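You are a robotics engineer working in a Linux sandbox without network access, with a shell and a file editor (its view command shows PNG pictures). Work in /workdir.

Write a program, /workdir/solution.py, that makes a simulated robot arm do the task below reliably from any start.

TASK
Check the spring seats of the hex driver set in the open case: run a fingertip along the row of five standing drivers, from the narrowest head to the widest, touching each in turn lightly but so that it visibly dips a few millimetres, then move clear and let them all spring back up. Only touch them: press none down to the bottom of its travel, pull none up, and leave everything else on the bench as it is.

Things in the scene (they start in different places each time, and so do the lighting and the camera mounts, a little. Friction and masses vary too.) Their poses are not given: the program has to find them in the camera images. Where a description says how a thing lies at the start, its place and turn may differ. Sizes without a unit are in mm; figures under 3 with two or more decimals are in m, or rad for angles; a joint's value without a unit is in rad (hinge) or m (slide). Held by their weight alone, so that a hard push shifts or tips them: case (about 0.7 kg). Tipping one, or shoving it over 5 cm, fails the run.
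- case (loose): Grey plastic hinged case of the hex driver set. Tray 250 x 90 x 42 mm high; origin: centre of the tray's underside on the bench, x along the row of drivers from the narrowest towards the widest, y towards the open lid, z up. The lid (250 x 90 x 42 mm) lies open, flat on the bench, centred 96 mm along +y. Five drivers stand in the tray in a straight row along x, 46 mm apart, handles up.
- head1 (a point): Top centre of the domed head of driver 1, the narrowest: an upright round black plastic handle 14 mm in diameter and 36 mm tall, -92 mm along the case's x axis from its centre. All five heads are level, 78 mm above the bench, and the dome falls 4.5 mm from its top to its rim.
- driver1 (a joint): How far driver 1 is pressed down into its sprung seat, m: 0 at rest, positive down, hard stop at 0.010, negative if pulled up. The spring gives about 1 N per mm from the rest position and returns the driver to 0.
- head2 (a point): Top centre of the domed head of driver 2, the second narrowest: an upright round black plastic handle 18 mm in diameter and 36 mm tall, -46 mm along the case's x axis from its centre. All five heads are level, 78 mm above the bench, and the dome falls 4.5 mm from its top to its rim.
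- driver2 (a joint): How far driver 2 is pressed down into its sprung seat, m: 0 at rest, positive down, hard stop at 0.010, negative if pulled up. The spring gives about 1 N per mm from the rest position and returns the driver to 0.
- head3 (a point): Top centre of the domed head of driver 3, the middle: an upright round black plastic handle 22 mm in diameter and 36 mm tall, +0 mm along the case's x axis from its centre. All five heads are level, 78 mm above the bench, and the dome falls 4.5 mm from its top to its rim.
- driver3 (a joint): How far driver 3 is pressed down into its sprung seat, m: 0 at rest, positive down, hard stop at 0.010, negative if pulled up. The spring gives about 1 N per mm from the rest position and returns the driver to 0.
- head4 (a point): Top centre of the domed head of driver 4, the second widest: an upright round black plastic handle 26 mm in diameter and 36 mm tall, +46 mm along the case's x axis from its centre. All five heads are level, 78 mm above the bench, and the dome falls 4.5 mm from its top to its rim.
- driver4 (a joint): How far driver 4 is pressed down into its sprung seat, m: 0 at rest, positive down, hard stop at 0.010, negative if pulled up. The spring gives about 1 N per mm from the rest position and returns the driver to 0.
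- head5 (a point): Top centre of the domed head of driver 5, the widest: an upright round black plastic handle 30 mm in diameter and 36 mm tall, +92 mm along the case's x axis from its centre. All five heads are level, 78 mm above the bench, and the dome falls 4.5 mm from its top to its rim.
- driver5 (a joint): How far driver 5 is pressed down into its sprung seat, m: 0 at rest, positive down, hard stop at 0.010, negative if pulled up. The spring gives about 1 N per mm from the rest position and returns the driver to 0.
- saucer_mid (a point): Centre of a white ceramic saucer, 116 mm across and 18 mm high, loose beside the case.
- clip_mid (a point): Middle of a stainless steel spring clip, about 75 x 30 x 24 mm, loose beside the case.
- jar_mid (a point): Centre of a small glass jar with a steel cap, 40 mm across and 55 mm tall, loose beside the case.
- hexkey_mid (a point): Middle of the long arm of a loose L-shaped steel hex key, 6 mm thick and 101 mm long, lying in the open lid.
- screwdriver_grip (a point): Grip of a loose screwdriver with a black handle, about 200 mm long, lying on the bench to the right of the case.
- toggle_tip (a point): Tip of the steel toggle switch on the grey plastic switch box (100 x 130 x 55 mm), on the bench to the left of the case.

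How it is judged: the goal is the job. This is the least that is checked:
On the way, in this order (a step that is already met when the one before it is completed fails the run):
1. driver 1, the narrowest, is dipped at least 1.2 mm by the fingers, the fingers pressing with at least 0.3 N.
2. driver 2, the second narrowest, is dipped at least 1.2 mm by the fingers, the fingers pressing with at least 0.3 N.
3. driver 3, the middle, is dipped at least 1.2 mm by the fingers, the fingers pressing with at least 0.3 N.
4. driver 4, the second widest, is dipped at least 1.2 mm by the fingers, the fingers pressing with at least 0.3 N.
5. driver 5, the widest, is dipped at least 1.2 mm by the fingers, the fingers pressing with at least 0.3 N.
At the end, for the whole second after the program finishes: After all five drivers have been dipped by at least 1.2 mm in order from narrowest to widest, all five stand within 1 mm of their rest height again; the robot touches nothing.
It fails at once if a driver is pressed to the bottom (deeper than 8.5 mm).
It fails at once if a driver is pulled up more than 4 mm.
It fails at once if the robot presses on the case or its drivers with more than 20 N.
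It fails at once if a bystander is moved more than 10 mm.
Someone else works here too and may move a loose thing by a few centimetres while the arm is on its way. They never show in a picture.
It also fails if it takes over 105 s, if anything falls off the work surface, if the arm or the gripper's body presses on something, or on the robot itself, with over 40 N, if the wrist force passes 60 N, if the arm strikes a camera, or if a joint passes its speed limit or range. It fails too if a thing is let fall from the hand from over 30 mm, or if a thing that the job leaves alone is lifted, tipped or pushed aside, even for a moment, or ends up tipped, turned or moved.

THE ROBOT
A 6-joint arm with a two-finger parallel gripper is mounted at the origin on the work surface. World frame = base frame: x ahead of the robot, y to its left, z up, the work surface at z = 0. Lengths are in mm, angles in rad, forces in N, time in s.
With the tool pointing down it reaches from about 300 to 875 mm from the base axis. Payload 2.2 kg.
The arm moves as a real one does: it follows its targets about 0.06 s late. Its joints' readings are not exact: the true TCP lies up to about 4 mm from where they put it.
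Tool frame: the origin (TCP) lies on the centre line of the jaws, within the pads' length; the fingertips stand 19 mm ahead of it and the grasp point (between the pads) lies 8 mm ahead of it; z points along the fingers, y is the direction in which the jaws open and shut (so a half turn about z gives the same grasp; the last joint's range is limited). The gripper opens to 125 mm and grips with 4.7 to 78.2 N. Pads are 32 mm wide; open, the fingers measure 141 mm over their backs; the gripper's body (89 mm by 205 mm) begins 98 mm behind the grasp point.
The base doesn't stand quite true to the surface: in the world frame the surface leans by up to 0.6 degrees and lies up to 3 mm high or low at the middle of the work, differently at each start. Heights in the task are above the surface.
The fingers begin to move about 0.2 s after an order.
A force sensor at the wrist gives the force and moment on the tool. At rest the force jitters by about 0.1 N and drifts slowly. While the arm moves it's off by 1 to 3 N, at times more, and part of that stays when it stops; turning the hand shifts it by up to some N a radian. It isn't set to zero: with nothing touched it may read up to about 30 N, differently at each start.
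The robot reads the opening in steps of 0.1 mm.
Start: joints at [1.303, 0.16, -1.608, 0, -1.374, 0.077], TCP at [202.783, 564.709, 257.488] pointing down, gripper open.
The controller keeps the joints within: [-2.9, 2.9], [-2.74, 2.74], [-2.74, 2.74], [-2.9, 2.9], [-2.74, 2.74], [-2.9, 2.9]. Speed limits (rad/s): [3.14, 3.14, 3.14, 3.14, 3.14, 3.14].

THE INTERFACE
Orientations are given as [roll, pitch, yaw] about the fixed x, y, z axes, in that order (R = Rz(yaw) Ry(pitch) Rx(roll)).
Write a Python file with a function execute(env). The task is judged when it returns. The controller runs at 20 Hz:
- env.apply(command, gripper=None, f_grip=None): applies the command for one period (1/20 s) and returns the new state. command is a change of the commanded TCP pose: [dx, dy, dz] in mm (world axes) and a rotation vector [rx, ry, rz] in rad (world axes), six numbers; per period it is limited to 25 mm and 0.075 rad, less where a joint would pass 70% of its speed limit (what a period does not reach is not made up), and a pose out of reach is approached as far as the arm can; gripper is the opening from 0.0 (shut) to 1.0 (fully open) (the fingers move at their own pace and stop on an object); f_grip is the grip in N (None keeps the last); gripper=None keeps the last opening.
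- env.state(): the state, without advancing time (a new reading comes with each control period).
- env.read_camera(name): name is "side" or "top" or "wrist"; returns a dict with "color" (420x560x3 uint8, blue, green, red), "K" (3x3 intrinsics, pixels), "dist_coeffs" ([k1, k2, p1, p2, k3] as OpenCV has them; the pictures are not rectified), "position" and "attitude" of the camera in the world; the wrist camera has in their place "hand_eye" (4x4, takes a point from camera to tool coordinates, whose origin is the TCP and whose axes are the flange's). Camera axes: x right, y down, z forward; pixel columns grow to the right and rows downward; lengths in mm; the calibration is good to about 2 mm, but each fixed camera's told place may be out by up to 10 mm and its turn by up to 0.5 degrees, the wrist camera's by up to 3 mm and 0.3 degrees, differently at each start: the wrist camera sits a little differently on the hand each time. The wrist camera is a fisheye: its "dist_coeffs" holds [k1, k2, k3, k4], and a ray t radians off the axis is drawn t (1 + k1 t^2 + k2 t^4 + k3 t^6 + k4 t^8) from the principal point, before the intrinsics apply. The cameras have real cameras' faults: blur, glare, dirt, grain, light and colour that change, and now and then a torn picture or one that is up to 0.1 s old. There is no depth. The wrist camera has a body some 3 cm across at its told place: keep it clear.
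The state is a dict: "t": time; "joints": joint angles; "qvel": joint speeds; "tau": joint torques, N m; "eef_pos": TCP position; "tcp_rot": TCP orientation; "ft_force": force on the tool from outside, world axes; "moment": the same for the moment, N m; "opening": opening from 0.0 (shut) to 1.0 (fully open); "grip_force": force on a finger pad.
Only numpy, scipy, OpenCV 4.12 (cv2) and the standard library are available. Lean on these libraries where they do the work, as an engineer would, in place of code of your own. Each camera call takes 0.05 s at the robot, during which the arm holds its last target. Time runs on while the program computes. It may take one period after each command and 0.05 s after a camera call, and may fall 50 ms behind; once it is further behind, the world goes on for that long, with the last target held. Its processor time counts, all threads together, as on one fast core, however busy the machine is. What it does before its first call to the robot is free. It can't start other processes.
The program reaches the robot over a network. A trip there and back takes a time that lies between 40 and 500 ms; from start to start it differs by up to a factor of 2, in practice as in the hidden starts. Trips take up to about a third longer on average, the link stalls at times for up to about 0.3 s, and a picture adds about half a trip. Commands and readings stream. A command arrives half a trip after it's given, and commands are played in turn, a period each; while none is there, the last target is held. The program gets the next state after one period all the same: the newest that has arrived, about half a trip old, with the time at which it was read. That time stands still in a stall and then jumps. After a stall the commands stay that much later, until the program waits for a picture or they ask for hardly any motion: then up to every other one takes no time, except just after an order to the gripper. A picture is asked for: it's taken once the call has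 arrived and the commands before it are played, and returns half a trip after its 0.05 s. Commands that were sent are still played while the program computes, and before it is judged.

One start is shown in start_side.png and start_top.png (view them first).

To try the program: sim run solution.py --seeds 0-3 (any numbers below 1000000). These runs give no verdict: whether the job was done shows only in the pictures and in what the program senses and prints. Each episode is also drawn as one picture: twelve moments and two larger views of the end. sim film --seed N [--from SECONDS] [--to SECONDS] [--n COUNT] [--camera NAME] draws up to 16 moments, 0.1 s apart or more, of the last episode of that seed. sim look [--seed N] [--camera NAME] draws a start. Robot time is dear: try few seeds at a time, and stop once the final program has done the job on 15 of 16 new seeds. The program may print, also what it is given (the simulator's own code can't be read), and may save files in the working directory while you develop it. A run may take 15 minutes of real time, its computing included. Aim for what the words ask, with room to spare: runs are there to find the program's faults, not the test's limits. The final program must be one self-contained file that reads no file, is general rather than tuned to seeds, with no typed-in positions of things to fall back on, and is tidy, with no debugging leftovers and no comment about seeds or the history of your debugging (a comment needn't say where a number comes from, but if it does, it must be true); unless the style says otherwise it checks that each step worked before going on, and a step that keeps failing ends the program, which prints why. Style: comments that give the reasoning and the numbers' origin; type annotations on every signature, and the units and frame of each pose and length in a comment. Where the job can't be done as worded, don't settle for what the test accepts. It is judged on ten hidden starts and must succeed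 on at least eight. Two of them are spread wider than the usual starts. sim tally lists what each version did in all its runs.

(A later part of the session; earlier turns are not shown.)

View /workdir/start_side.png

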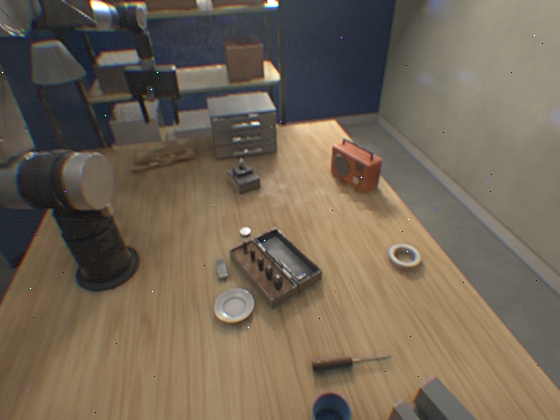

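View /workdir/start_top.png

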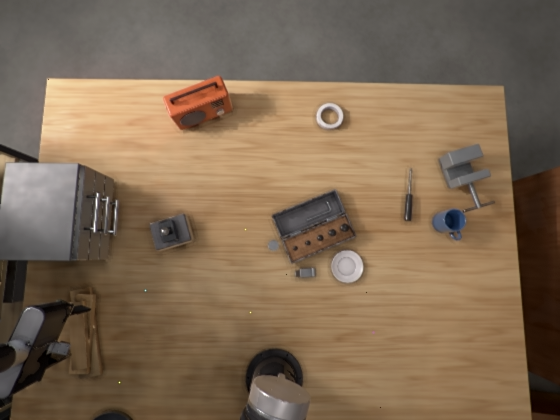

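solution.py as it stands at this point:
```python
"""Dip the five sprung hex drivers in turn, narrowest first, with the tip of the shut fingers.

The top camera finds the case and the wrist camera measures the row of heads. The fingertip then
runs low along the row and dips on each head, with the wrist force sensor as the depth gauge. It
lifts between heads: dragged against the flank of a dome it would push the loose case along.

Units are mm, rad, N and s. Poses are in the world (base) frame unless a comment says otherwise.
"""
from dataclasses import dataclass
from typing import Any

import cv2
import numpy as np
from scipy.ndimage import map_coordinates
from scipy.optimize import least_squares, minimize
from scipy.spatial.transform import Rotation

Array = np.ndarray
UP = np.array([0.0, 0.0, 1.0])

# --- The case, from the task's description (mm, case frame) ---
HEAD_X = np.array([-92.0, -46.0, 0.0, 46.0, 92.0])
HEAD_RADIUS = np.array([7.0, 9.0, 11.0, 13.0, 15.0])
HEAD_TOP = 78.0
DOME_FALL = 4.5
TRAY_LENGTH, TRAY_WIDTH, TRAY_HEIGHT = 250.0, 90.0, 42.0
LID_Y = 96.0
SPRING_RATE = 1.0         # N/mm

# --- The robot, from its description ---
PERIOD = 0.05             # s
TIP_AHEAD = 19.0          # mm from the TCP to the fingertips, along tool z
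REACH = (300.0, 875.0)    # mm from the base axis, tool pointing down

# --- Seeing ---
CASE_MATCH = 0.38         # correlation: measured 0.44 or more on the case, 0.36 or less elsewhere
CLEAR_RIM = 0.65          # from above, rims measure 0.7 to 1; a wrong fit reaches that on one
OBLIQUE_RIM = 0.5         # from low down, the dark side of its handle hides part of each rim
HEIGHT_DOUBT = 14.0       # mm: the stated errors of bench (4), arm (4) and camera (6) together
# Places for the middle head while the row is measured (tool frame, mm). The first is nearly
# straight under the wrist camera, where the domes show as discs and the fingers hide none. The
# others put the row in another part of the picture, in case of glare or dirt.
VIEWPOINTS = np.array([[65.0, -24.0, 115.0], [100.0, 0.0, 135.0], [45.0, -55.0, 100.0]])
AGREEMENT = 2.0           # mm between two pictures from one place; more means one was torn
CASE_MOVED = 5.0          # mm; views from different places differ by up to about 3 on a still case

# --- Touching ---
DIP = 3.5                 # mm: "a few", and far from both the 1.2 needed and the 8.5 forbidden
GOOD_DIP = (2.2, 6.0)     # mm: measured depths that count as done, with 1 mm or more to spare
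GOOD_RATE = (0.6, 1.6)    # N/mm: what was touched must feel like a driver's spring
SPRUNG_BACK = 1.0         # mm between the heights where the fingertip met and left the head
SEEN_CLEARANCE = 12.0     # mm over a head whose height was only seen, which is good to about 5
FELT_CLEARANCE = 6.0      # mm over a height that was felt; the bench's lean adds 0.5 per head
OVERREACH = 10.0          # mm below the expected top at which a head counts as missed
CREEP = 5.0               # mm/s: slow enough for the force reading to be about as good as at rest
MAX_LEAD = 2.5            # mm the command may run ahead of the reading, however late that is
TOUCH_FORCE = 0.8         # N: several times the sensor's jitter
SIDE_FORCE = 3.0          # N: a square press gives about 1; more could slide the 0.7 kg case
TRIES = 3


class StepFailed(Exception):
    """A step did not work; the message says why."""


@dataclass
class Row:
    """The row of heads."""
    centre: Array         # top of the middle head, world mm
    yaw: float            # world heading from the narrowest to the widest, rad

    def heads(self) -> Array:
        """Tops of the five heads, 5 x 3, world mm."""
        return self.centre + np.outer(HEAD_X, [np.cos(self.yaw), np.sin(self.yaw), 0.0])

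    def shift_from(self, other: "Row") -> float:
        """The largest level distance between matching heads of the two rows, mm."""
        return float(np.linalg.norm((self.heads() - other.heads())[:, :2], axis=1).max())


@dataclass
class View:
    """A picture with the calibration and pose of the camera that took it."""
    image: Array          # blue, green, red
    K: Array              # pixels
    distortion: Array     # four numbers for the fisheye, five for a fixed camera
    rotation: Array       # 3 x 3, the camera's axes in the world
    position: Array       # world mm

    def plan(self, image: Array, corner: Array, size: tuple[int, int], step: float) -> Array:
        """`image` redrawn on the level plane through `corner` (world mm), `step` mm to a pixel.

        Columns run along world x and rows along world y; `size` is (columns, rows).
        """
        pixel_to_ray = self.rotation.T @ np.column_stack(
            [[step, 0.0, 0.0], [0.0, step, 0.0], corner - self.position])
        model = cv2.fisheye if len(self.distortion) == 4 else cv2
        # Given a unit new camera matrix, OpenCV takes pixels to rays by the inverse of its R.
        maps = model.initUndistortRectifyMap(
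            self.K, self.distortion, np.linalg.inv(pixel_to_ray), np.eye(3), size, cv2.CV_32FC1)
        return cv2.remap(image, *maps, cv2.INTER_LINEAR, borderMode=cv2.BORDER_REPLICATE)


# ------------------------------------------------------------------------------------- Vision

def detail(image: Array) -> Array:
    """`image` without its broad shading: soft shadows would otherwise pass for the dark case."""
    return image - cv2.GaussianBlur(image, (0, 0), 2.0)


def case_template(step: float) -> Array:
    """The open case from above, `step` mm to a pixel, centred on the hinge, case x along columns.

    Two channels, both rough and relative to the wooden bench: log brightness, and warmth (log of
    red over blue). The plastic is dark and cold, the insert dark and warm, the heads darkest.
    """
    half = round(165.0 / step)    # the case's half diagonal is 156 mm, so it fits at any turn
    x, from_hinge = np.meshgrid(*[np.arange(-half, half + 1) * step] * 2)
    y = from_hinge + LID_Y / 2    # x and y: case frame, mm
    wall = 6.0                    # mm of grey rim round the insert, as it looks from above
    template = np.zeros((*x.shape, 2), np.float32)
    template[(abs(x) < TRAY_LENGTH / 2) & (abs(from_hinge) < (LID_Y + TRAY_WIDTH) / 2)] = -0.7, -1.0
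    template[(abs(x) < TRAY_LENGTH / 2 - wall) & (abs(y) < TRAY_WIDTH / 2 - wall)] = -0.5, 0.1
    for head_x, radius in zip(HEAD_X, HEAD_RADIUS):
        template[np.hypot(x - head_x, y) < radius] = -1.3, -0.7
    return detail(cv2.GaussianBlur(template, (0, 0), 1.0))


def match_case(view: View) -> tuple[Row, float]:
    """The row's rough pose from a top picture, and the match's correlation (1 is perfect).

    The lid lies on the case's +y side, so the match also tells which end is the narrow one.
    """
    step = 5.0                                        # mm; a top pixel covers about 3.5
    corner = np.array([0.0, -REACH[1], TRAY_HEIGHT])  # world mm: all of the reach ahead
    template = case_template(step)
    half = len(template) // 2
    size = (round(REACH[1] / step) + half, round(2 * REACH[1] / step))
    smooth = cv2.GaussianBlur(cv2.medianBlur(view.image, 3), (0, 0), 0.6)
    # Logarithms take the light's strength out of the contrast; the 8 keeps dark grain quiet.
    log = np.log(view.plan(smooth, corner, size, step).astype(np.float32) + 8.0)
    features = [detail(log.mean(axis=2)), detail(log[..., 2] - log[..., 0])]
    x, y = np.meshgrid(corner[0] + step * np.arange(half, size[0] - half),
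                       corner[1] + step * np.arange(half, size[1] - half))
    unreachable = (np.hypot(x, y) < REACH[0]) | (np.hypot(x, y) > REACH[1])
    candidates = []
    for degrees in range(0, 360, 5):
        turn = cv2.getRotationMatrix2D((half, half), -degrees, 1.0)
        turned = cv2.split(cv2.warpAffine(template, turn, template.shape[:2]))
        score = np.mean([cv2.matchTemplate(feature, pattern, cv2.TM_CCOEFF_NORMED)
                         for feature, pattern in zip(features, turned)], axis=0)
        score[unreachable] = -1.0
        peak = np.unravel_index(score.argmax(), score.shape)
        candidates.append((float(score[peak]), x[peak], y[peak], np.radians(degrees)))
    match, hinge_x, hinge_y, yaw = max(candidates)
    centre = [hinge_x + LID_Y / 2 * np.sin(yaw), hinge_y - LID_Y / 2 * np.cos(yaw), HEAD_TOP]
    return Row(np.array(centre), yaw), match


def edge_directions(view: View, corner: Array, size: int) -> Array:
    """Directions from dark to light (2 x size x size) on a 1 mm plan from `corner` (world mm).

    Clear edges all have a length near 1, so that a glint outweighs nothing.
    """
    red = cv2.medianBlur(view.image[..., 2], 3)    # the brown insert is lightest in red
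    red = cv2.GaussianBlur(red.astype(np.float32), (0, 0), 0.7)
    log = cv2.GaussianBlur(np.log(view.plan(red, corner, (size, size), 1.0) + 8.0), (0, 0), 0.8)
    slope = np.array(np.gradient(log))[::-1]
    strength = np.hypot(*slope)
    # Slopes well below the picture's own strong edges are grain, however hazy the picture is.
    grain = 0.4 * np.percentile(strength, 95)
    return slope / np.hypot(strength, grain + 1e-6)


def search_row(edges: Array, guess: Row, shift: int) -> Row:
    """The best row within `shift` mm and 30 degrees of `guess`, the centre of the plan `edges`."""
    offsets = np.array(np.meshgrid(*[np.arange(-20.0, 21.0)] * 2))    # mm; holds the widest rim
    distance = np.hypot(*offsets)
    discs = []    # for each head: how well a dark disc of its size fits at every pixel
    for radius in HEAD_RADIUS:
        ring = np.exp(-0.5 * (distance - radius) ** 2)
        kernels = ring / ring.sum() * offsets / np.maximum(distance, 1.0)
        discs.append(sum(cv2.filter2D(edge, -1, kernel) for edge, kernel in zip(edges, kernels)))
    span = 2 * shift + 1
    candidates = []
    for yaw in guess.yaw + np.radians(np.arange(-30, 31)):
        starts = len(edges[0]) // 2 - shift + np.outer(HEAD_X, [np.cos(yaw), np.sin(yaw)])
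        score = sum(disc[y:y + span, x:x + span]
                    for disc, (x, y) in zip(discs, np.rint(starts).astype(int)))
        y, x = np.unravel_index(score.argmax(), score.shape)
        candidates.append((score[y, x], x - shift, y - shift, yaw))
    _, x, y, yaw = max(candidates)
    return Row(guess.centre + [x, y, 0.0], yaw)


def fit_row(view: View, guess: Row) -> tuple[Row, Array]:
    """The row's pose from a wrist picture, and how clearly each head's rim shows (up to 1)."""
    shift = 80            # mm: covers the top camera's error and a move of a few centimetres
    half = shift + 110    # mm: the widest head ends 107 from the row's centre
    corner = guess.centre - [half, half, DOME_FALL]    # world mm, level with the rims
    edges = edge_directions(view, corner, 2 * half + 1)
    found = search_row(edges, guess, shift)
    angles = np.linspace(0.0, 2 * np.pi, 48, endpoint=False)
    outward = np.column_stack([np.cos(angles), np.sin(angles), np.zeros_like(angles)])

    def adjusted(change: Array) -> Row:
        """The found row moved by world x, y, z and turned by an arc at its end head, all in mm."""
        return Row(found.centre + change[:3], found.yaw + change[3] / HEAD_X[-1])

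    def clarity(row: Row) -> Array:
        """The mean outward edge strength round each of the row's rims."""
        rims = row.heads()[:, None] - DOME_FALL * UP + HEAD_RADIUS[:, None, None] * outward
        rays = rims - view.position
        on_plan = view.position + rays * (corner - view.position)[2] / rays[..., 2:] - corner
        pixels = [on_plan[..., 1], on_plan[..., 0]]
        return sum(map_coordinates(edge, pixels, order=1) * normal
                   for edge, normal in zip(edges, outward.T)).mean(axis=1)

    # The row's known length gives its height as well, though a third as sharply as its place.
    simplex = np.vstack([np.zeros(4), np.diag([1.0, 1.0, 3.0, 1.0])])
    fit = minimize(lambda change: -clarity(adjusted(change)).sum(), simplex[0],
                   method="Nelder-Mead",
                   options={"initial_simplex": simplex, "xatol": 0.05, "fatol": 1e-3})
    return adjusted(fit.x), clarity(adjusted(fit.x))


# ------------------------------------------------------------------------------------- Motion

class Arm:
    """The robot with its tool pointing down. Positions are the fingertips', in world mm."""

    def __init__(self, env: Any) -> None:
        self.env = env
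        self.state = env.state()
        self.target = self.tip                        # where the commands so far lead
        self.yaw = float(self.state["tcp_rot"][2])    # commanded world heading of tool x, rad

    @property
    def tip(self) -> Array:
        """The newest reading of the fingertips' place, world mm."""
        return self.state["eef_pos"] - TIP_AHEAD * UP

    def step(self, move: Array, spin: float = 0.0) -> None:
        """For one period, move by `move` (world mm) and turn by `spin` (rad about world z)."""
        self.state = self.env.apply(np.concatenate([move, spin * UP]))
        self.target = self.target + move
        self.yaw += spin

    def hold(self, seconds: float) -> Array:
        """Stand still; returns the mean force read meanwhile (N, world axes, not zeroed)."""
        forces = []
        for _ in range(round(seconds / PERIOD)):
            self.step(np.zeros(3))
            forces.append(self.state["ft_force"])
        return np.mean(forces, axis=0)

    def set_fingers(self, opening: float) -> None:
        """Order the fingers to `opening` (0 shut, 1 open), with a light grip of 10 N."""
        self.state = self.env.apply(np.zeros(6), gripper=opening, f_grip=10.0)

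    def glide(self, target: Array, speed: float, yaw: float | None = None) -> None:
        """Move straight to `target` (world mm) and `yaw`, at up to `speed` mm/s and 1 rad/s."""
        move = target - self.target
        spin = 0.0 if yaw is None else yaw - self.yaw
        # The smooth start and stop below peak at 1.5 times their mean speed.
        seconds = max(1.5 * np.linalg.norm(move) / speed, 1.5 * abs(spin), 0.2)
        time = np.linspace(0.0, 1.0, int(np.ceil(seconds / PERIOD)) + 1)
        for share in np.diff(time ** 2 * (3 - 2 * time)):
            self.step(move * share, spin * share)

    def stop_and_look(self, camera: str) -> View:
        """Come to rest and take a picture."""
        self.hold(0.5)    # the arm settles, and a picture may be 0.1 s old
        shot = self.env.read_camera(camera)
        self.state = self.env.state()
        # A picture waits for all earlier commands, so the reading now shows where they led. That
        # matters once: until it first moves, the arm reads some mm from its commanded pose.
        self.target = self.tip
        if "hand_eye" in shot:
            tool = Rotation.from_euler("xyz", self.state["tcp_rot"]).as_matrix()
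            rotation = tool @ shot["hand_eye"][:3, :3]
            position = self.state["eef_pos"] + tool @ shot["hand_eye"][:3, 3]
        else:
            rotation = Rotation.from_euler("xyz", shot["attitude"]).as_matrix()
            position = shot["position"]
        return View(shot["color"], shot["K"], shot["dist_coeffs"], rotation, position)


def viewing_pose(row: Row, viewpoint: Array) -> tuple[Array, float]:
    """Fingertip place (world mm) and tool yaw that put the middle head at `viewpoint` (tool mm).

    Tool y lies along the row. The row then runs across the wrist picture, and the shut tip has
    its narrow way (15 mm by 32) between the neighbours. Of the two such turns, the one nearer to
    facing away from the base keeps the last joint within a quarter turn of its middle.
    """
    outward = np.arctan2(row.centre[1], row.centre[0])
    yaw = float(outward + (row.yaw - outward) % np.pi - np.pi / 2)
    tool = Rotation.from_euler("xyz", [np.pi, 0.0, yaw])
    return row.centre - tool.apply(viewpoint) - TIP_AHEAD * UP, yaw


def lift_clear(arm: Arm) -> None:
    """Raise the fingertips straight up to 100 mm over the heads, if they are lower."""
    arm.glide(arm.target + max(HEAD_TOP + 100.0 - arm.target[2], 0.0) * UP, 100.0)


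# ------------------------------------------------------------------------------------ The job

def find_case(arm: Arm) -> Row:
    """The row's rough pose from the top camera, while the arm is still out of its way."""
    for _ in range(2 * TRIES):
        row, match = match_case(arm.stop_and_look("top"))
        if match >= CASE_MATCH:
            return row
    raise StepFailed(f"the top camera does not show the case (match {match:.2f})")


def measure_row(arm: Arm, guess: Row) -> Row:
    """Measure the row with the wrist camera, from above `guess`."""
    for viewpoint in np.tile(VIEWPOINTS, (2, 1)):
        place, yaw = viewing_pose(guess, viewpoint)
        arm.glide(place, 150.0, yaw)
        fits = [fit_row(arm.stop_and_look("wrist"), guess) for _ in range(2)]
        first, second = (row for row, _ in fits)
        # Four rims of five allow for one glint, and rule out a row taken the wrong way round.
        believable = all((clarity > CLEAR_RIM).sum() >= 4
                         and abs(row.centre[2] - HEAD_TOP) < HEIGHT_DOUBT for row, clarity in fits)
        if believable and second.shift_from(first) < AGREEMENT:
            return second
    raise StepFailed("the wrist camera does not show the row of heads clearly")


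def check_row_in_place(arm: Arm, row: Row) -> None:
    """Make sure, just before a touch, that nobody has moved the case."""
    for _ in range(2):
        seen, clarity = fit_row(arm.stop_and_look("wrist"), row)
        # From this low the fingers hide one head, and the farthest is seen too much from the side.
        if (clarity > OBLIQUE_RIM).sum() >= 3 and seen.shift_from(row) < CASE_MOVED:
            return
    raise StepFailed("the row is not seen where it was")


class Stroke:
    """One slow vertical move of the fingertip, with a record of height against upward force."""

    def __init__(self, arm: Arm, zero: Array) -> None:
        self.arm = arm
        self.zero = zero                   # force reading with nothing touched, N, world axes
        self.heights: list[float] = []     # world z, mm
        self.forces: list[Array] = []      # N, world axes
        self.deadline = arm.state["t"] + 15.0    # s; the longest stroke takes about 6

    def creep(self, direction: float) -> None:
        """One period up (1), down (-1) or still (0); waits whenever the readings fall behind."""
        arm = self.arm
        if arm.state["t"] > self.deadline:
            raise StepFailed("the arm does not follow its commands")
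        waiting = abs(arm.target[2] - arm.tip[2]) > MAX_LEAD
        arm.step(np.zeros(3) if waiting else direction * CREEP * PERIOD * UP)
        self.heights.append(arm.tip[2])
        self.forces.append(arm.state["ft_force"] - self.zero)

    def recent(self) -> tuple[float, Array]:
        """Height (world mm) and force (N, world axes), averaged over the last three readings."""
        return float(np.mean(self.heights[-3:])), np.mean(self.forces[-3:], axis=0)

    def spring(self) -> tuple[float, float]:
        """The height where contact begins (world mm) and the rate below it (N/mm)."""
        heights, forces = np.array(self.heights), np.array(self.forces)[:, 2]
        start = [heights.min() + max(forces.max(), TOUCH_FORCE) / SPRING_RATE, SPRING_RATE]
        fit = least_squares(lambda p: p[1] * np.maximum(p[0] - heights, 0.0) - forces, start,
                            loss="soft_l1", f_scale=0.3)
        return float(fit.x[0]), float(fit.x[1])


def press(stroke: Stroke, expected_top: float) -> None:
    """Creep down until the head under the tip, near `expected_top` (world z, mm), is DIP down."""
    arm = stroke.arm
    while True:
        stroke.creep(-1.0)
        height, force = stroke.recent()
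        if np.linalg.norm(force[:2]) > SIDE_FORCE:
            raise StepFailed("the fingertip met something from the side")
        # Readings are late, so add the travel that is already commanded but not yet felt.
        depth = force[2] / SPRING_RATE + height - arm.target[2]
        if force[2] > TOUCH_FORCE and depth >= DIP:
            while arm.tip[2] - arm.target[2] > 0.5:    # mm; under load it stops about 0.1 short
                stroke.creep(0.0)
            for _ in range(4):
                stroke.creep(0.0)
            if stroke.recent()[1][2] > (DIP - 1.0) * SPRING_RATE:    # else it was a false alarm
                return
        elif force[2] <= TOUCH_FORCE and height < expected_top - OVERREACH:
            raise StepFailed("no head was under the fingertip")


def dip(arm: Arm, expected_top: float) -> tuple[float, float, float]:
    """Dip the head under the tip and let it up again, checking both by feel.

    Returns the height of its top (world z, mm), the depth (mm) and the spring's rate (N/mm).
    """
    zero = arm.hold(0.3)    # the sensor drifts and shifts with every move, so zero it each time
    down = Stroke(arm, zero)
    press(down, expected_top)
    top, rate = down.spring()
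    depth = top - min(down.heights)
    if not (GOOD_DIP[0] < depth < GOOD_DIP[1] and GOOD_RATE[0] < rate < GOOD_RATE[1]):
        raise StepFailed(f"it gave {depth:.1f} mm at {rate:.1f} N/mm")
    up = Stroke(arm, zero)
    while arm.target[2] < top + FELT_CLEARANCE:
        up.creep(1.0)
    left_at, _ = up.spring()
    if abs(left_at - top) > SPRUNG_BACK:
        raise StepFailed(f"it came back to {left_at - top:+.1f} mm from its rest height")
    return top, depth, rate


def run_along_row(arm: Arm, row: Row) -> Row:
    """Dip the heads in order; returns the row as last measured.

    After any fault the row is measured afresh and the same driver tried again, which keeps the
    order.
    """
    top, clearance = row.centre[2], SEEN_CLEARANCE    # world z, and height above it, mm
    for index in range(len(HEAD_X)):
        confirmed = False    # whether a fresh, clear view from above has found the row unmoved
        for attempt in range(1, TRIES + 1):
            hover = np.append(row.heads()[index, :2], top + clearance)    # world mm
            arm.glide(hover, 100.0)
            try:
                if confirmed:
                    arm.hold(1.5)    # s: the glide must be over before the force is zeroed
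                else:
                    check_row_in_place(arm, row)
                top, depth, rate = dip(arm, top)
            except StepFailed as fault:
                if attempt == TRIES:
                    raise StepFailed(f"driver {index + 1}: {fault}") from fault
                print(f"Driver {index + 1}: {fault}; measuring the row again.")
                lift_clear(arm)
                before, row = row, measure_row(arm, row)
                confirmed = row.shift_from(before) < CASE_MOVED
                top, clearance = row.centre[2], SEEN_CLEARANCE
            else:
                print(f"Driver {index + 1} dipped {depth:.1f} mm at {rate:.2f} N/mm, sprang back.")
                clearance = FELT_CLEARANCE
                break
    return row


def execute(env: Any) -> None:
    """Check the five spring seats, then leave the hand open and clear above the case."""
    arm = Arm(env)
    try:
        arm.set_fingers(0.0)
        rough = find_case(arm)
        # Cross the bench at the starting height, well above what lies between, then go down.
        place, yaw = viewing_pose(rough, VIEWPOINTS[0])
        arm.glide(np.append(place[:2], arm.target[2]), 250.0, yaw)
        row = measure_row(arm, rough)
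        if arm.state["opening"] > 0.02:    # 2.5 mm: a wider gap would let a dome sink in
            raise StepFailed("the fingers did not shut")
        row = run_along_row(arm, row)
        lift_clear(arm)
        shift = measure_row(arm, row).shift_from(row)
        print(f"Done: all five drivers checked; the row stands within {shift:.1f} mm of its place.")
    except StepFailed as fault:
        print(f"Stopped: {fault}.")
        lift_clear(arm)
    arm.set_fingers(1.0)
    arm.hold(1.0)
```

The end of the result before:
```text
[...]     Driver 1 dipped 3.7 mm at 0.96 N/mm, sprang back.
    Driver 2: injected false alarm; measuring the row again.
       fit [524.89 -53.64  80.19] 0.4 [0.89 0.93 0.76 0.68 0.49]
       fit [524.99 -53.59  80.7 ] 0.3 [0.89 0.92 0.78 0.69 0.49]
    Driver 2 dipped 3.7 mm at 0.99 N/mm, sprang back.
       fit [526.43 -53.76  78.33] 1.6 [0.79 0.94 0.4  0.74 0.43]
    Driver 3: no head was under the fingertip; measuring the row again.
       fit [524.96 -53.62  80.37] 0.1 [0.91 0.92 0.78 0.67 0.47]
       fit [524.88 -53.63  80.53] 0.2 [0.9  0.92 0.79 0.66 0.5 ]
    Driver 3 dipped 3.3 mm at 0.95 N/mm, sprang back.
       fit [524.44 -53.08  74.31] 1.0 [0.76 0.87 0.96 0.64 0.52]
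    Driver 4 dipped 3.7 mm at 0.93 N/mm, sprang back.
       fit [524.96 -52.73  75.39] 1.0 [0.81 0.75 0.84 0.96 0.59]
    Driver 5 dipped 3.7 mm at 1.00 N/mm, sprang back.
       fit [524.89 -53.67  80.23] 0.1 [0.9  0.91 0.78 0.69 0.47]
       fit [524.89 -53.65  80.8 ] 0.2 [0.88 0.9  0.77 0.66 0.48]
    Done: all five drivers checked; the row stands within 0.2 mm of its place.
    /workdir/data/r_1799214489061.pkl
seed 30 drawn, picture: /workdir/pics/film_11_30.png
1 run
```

```bash
cd /workdir; python3 -c "
import pickle,numpy as np,cv2
from solution import *
L,P=pickle.load(open('data/r_1799214489061.pkl','rb'))
c,s=P[1][1:3]
T=Rotation.from_euler('xyz',s['tcp_rot']).as_matrix()
v=View(c['color'],c['K'],c['dist_coeffs'],T@c['hand_eye'][:3,:3],s['eef_pos']+T@c['hand_eye'][:3,3])
a=cv2.resize(c['color'][80:220,130:440],None,fx=4,fy=4,interpolation=cv2.INTER_CUBIC)
cv2.imwrite('m.png',np.vstack([a,cv2.cvtColor(a[...,2],cv2.COLOR_GRAY2BGR)]))"
```

View /workdir/m.png

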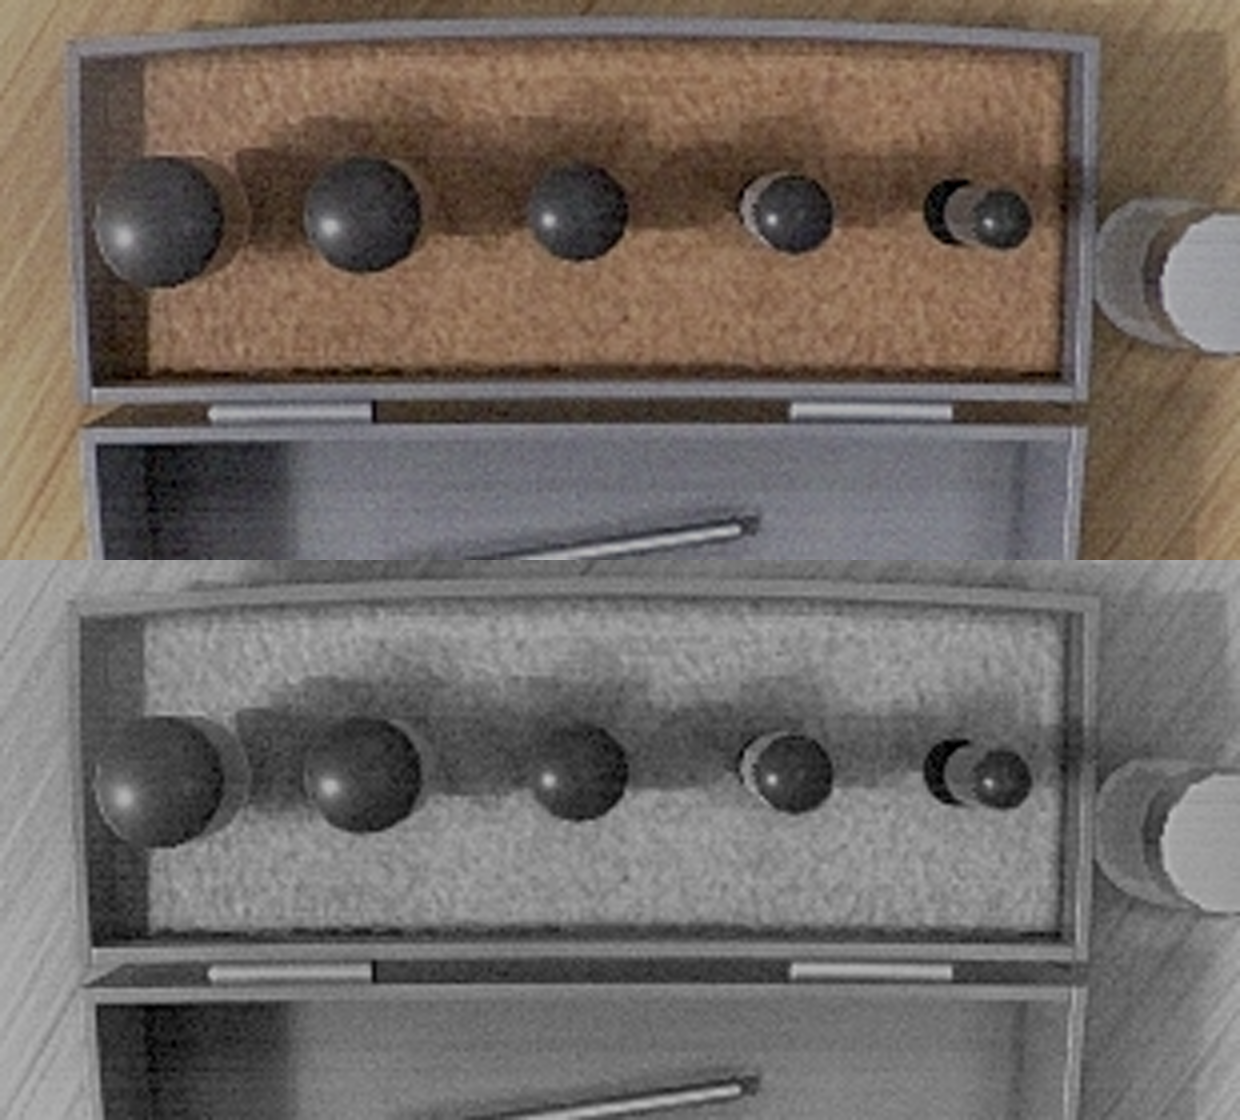

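```bash
cd /workdir; python3 - <<'E'
s=open('solution.py').read()
a=s.index("    red = cv2.medianBlur(view.image[..., 2], 3)"); b=s.index("    strength = np.hypot")
s=s[:a]+'''    smooth = cv2.GaussianBlur(cv2.medianBlur(view.image, 3).astype(np.float32), (0, 0), 0.7)
    log = np.log(view.plan(smooth, corner, (size, size), 1.0) + 8.0)
    # The insert is lighter than the heads, and browner even where it lies in their shadow.
    insert = cv2.GaussianBlur(log[..., 2] - WB * log[..., 0], (0, 0), 0.8)
    slope = np.array(np.gradient(insert))[::-1]
'''+s[b:]
open('solution.py','w').write(s)
E
cat > dev/t_wr2.py <<'E'
import sys;sys.path.insert(0,'/workdir')
import solution as S
from solution import *
import pickle,glob
np.set_printoptions(precision=2,suppress=True,linewidth=200)
def view(c,s):
    T=Rotation.from_euler('xyz',s['tcp_rot']).as_matrix()
    return View(c['color'],c['K'],c['dist_coeffs'],T@c['hand_eye'][:3,:3],s['eef_pos']+T@c['hand_eye'][:3,3])
D=[pickle.load(open(f,'rb'))[1] for f in sorted(glob.glob('data/p1*')+glob.glob('data/r_*'))]
for S.WB in [0,0.3,0.5,0.7]:
  T=[];Fa=[];H=[];Z=[]
  for P in D:
    c=P[0][1]
    g,m=match_case(View(c['color'],c['K'],c['dist_coeffs'],Rotation.from_euler('xyz',c['attitude']).as_matrix(),c['position']))
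    v=view(*P[1][1:3]);r,cl=fit_row(v,g);T.append(cl);Z.append(r.centre[2])
    Fa+=[fit_row(v,Row(g.centre,g.yaw+d))[1] for d in(np.pi,np.pi/2,-np.pi/2)]
    for p in P[3:]:
      if p[2]['eef_pos'][2]<130:
        r2,cl=fit_row(view(*p[1:3]),r);H.append((r2.shift_from(r),np.sort(cl)[2]))
  T,Fa,H=map(np.array,(T,Fa,H))
  print(S.WB,'true mean',np.sort(T.mean(1))[:3],'true 4th',np.sort(np.sort(T,1)[:,1])[:3],'false mean',Fa.mean(1).max().round(2),'false 4th',np.sort(Fa,1)[:,1].max().round(2),'hover shift',np.sort(H[:,0])[-4:],'3rd',H[:,1].min().round(2),'\n   z',np.array(Z))
E
python3 dev/t_wr2.py
```

```text
0 true mean [0.75 0.87 0.88] true 4th [0.69 0.89 0.9 ] false mean 0.52 false 4th 0.45 hover shift [3.08 3.1  3.5  4.3 ] 3rd 0.56 
   z [74.58 77.04 76.13 79.   72.28 78.68 78.99 78.16 81.13 80.51]
0.3 true mean [0.83 0.91 0.92] true 4th [0.82 0.94 0.94] false mean 0.57 false 4th 0.48 hover shift [3.59 3.77 4.43 5.13] 3rd 0.66 
   z [74.46 78.31 76.25 79.11 72.55 78.75 79.04 77.96 81.78 80.67]
0.5 true mean [0.89 0.93 0.94] true 4th [0.92 0.95 0.95] false mean 0.7 false 4th 0.6 hover shift [3.62 4.03 5.06 5.13] 3rd 0.74 
   z [74.44 78.51 76.1  79.05 72.81 79.08 77.85 78.24 82.51 80.62]
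0.7 true mean [0.91 0.95 0.96] true 4th [0.95 0.95 0.95] false mean 0.7 false 4th 0.59 hover shift [ 4.12  5.22  6.23 46.78] 3rd 0.78 
   z [74.33 79.15 76.11 78.18 72.83 79.43 75.5  78.69 82.67 75.56]
```

```bash
cd /workdir; python3 - <<'E'
s=open('solution.py').read()
def rep(a,b):
    global s
    assert s.count(a)==1,a
    s=s.replace(a,b)
rep("WB * log","0.3 * log")
rep("browner even where it lies in their shadow.","browner even where it lies in their shadow, so\n    # take red less a share of blue. With much more blue, any grey patch would pass for a head.")
rep("CASE_MATCH = 0.38         # correlation: measured 0.44 or more on the case, 0.36 or less elsewhere",
    "CASE_MATCH = 0.3          # correlation; the case measures 0.38 or more and outscores all else")
rep("# from above, rims measure 0.7 to 1; a wrong fit reaches that on one","# fourth clearest rim: measures over 0.8, and under 0.5 in a wrong fit")
rep("CASE_MOVED = 5.0          # mm; views from different places differ by up to about 3 on a still case",
    "CASE_MOVED = 7.0          # mm; a low view of an unmoved case is out by up to 5 at the far end")
rep('''    for _ in range(2 * TRIES):
        row, match = match_case(arm.stop_and_look("top"))
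''','''    for _ in range(TRIES):
        # The better of two pictures, since one may be torn.
        row, match = max((match_case(arm.stop_and_look("top")) for _ in range(2)),
                         key=lambda found: found[1])
''')
open('solution.py','w').write(s)
E
awk 'length>100' solution.py; python3 -m pyflakes solution.py 2>/dev/null; sim run solution.py --seeds 200-203
```

```text
seed 200: ran (53.52 s, 0.92 s of it while the program computed)
  peaks (forces smoothed over 0.04 s; joint_speed as a share of its limit): {'wrist_N': 3.41, 'joint_speed': 0.17}
  printed:
    Driver 1 dipped 3.4 mm at 0.97 N/mm, sprang back.
    Driver 2 dipped 3.6 mm at 0.90 N/mm, sprang back.
    Driver 3 dipped 3.3 mm at 0.93 N/mm, sprang back.
    Driver 4 dipped 3.3 mm at 0.92 N/mm, sprang back.
    Driver 5 dipped 3.5 mm at 0.86 N/mm, sprang back.
    Done: all five drivers checked; the row stands within 0.2 mm of its place.
seed 201: ran (49.81 s, 0.93 s of it while the program computed)
  peaks (forces smoothed over 0.04 s; joint_speed as a share of its limit): {'wrist_N': 3.67, 'joint_speed': 0.17}
  printed:
    Driver 1 dipped 3.7 mm at 0.95 N/mm, sprang back.
    Driver 2 dipped 3.6 mm at 1.03 N/mm, sprang back.
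    Driver 3 dipped 3.5 mm at 0.87 N/mm, sprang back.
    Driver 4 dipped 3.7 mm at 1.00 N/mm, sprang back.
    Driver 5 dipped 3.6 mm at 0.94 N/mm, sprang back.
    Done: all five drivers checked; the row stands within 0.3 mm of its place.
seed 202: ran (50.42 s, 0.91 s of it while the program computed)
  peaks (forces smoothed over 0.04 s; joint_speed as a share of its limit): {'wrist_N': 3.78, 'joint_speed': 0.24}
  printed:
    Driver 1 dipped 3.7 mm at 0.92 N/mm, sprang back.
    Driver 2 dipped 3.9 mm at 0.88 N/mm, sprang back.
    Driver 3 dipped 3.6 mm at 0.95 N/mm, sprang back.
    Driver 4 dipped 3.8 mm at 0.90 N/mm, sprang back.
    Driver 5 dipped 3.5 mm at 1.03 N/mm, sprang back.
    Done: all five drivers checked; the row stands within 0.1 mm of its place.
seed 203: ran (55.51 s, 0.93 s of it while the program computed)
  peaks (forces smoothed over 0.04 s; joint_speed as a share of its limit): {'wrist_N': 3.39, 'joint_speed': 0.18}
  printed:
    Driver 1 dipped 3.7 mm at 0.86 N/mm, sprang back.
    Driver 2 dipped 3.7 mm at 0.89 N/mm, sprang back.
    Driver 3 dipped 3.9 mm at 0.92 N/mm, sprang back.
    Driver 4 dipped 3.8 mm at 0.92 N/mm, sprang back.
    Driver 5 dipped 3.8 mm at 0.98 N/mm, sprang back.
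    Done: all five drivers checked; the row stands within 0.2 mm of its place.
seed 200 drawn, picture: /workdir/pics/film_15_200.png
seed 201 drawn, picture: /workdir/pics/film_15_201.png
seed 202 drawn, picture: /workdir/pics/film_15_202.png
seed 203 drawn, picture: /workdir/pics/film_15_203.png
4 run
```

```bash
cd /workdir; sim run solution.py --seeds 204-209 | grep -v drawn
```

```text
seed 204: ran (50.23 s, 0.9 s of it while the program computed)
  peaks (forces smoothed over 0.04 s; joint_speed as a share of its limit): {'wrist_N': 3.77, 'joint_speed': 0.16}
  printed:
    Driver 1 dipped 3.7 mm at 0.91 N/mm, sprang back.
    Driver 2 dipped 3.5 mm at 0.96 N/mm, sprang back.
    Driver 3 dipped 3.4 mm at 0.89 N/mm, sprang back.
    Driver 4 dipped 3.4 mm at 0.90 N/mm, sprang back.
    Driver 5 dipped 3.8 mm at 0.92 N/mm, sprang back.
    Done: all five drivers checked; the row stands within 0.1 mm of its place.
seed 205: ran (54.59 s, 0.91 s of it while the program computed)
  peaks (forces smoothed over 0.04 s; joint_speed as a share of its limit): {'wrist_N': 3.47, 'joint_speed': 0.19}
  printed:
    Driver 1 dipped 3.7 mm at 0.85 N/mm, sprang back.
    Driver 2 dipped 3.8 mm at 0.85 N/mm, sprang back.
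    Driver 3 dipped 3.4 mm at 0.98 N/mm, sprang back.
    Driver 4 dipped 3.6 mm at 0.91 N/mm, sprang back.
    Driver 5 dipped 3.4 mm at 0.99 N/mm, sprang back.
    Done: all five drivers checked; the row stands within 0.5 mm of its place.
seed 206: ran (50.6 s, 0.92 s of it while the program computed)
  peaks (forces smoothed over 0.04 s; joint_speed as a share of its limit): {'wrist_N': 3.53, 'joint_speed': 0.18}
  printed:
    Driver 1 dipped 3.6 mm at 0.94 N/mm, sprang back.
    Driver 2 dipped 3.9 mm at 0.85 N/mm, sprang back.
    Driver 3 dipped 3.6 mm at 0.95 N/mm, sprang back.
    Driver 4 dipped 3.6 mm at 0.96 N/mm, sprang back.
    Driver 5 dipped 3.8 mm at 0.93 N/mm, sprang back.
    Done: all five drivers checked; the row stands within 0.3 mm of its place.
seed 207: ran (51.33 s, 0.9 s of it while the program computed)
  peaks (forces smoothed over 0.04 s; joint_speed as a share of its limit): {'wrist_N': 3.57, 'joint_speed': 0.18}
  printed:
    Driver 1 dipped 3.5 mm at 0.93 N/mm, sprang back.
    Driver 2 dipped 3.5 mm at 0.90 N/mm, sprang back.
    Driver 3 dipped 3.7 mm at 1.00 N/mm, sprang back.
    Driver 4 dipped 3.8 mm at 0.86 N/mm, sprang back.
    Driver 5 dipped 4.0 mm at 0.92 N/mm, sprang back.
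    Done: all five drivers checked; the row stands within 0.4 mm of its place.
seed 208: ran (56.15 s, 0.89 s of it while the program computed)
  peaks (forces smoothed over 0.04 s; joint_speed as a share of its limit): {'wrist_N': 4.21, 'joint_speed': 0.16}
  printed:
    Driver 1 dipped 3.9 mm at 0.89 N/mm, sprang back.
    Driver 2 dipped 4.0 mm at 0.92 N/mm, sprang back.
    Driver 3 dipped 3.8 mm at 0.97 N/mm, sprang back.
    Driver 4 dipped 3.7 mm at 0.91 N/mm, sprang back.
    Driver 5 dipped 4.1 mm at 0.93 N/mm, sprang back.
    Done: all five drivers checked; the row stands within 0.1 mm of its place.
seed 209: ran (52.88 s, 0.87 s of it while the program computed)
  peaks (forces smoothed over 0.04 s; joint_speed as a share of its limit): {'wrist_N': 4.56, 'joint_speed': 0.17}
  printed:
    Driver 1 dipped 3.4 mm at 0.94 N/mm, sprang back.
    Driver 2 dipped 3.2 mm at 0.91 N/mm, sprang back.
    Driver 3 dipped 3.4 mm at 0.89 N/mm, sprang back.
    Driver 4 dipped 3.5 mm at 0.96 N/mm, sprang back.
    Driver 5 dipped 3.5 mm at 0.96 N/mm, sprang back.
    Done: all five drivers checked; the row stands within 0.1 mm of its place.
6 run
```

```bash
cd /workdir; sim run solution.py --seeds 210-215 | grep -v drawn; sim tally; ls pics | grep film | tail -16
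```

```text
seed 210: ran (51.5 s, 0.88 s of it while the program computed)
  peaks (forces smoothed over 0.04 s; joint_speed as a share of its limit): {'wrist_N': 3.6, 'joint_speed': 0.17}
  printed:
    Driver 1 dipped 3.7 mm at 0.94 N/mm, sprang back.
    Driver 2 dipped 3.8 mm at 0.90 N/mm, sprang back.
    Driver 3 dipped 3.7 mm at 0.94 N/mm, sprang back.
    Driver 4 dipped 3.7 mm at 0.89 N/mm, sprang back.
    Driver 5 dipped 3.6 mm at 0.88 N/mm, sprang back.
    Done: all five drivers checked; the row stands within 0.3 mm of its place.
seed 211: ran (49.89 s, 0.89 s of it while the program computed)
  peaks (forces smoothed over 0.04 s; joint_speed as a share of its limit): {'wrist_N': 2.93, 'joint_speed': 0.18}
  printed:
    Driver 1 dipped 3.8 mm at 0.90 N/mm, sprang back.
    Driver 2 dipped 3.4 mm at 0.89 N/mm, sprang back.
    Driver 3 dipped 3.6 mm at 0.88 N/mm, sprang back.
    Driver 4 dipped 3.4 mm at 0.90 N/mm, sprang back.
    Driver 5 dipped 3.6 mm at 0.85 N/mm, sprang back.
    Done: all five drivers checked; the row stands within 0.4 mm of its place.
seed 212: ran (50.85 s, 0.89 s of it while the program computed)
  peaks (forces smoothed over 0.04 s; joint_speed as a share of its limit): {'wrist_N': 3.42, 'joint_speed': 0.19}
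  printed:
    Driver 1 dipped 3.7 mm at 0.82 N/mm, sprang back.
    Driver 2 dipped 3.4 mm at 0.97 N/mm, sprang back.
    Driver 3 dipped 3.5 mm at 0.95 N/mm, sprang back.
    Driver 4 dipped 3.2 mm at 0.97 N/mm, sprang back.
    Driver 5 dipped 3.5 mm at 0.92 N/mm, sprang back.
    Done: all five drivers checked; the row stands within 0.2 mm of its place.
seed 213: ran (52.7 s, 0.92 s of it while the program computed)
  peaks (forces smoothed over 0.04 s; joint_speed as a share of its limit): {'wrist_N': 3.77, 'joint_speed': 0.17}
  printed:
    Driver 1 dipped 3.8 mm at 0.86 N/mm, sprang back.
    Driver 2 dipped 4.0 mm at 0.91 N/mm, sprang back.
    Driver 3 dipped 3.6 mm at 1.00 N/mm, sprang back.
    Driver 4 dipped 3.7 mm at 0.91 N/mm, sprang back.
    Driver 5 dipped 3.8 mm at 0.93 N/mm, sprang back.
    Done: all five drivers checked; the row stands within 0.3 mm of its place.
seed 214: ran (51.18 s, 0.91 s of it while the program computed)
  peaks (forces smoothed over 0.04 s; joint_speed as a share of its limit): {'wrist_N': 3.53, 'joint_speed': 0.18}
  printed:
    Driver 1 dipped 3.2 mm at 0.91 N/mm, sprang back.
    Driver 2 dipped 3.1 mm at 0.91 N/mm, sprang back.
    Driver 3 dipped 3.3 mm at 0.90 N/mm, sprang back.
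    Driver 4 dipped 3.2 mm at 0.93 N/mm, sprang back.
    Driver 5 dipped 3.4 mm at 0.98 N/mm, sprang back.
    Done: all five drivers checked; the row stands within 0.5 mm of its place.
seed 215: ran (57.0 s, 0.91 s of it while the program computed)
  peaks (forces smoothed over 0.04 s; joint_speed as a share of its limit): {'wrist_N': 3.67, 'joint_speed': 0.2}
  printed:
    Driver 1 dipped 3.8 mm at 0.89 N/mm, sprang back.
    Driver 2 dipped 3.4 mm at 0.90 N/mm, sprang back.
    Driver 3 dipped 3.5 mm at 0.95 N/mm, sprang back.
    Driver 4 dipped 3.4 mm at 1.01 N/mm, sprang back.
    Driver 5 dipped 3.3 mm at 0.99 N/mm, sprang back.
    Done: all five drivers checked; the row stands within 0.2 mm of its place.
6 run
version 1, dev/probe0.py: 1 runs, on seeds 0; peak wrist force 1 N, highest fall 0 mm, largest shift of a thing to be left alone 0 mm
version 2, dev/probe1.py: 2 runs, on seeds 1-2; peak wrist force 2 N, highest fall 0 mm, largest shift of a thing to be left alone 0 mm
version 3, dev/probe1.py: 3 runs, on seeds 9-11; peak wrist force 5 N, highest fall 0 mm, largest shift of a thing to be left alone 0 mm
version 4, dev/recorded.py: 4 runs, on seeds 20-23; peak wrist force 4 N, highest fall 0 mm, largest shift of a thing to be left alone 0 mm
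version 5, dev/inject.py: 1 runs, on seeds 30; peak wrist force 4 N, highest fall 0 mm, largest shift of a thing to be left alone 0 mm
version 6, solution.py as it stands: 16 runs, on seeds 200-215; peak wrist force 5 N, highest fall 0 mm, largest shift of a thing to be left alone 0 mm
film_21_205.png
film_21_206.png
film_21_207.png
film_21_208.png
film_21_209.png
film_27_210.png
film_27_211.png
film_27_212.png
film_27_213.png
film_27_214.png
film_27_215.png
film_3_1.png
film_3_2.png
film_6_10.png
film_6_11.png
film_6_9.png
```

```bash
cd /workdir; python3 -c "
import cv2,numpy as np,glob
I=[cv2.imread(glob.glob(f'pics/film_*_{s}.png')[0])[700:1000,90:520] for s in range(200,216)]
cv2.imwrite('m.png',np.vstack([np.hstack(I[i*4:i*4+4]) for i in range(4)]))"; grep -n -i "seed\|open(\|pickle" solution.py
```

View /workdir/m.png

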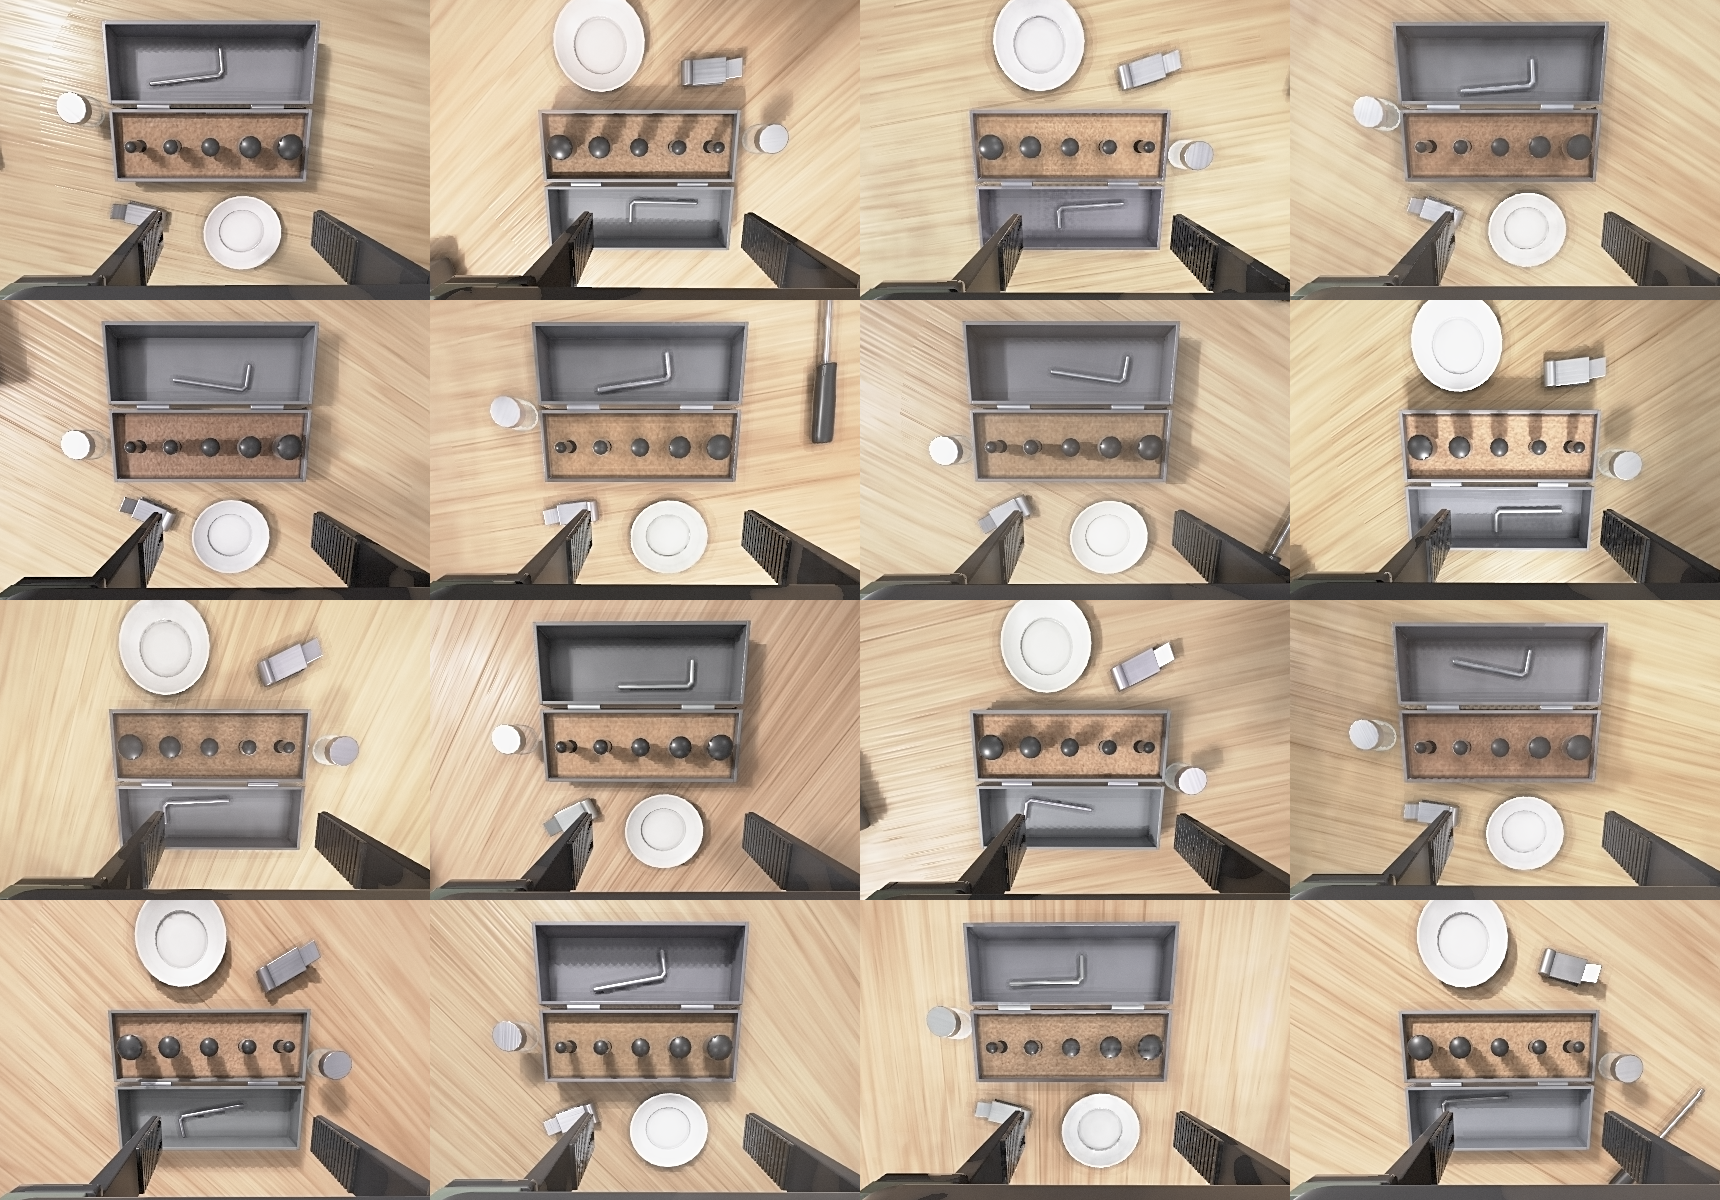

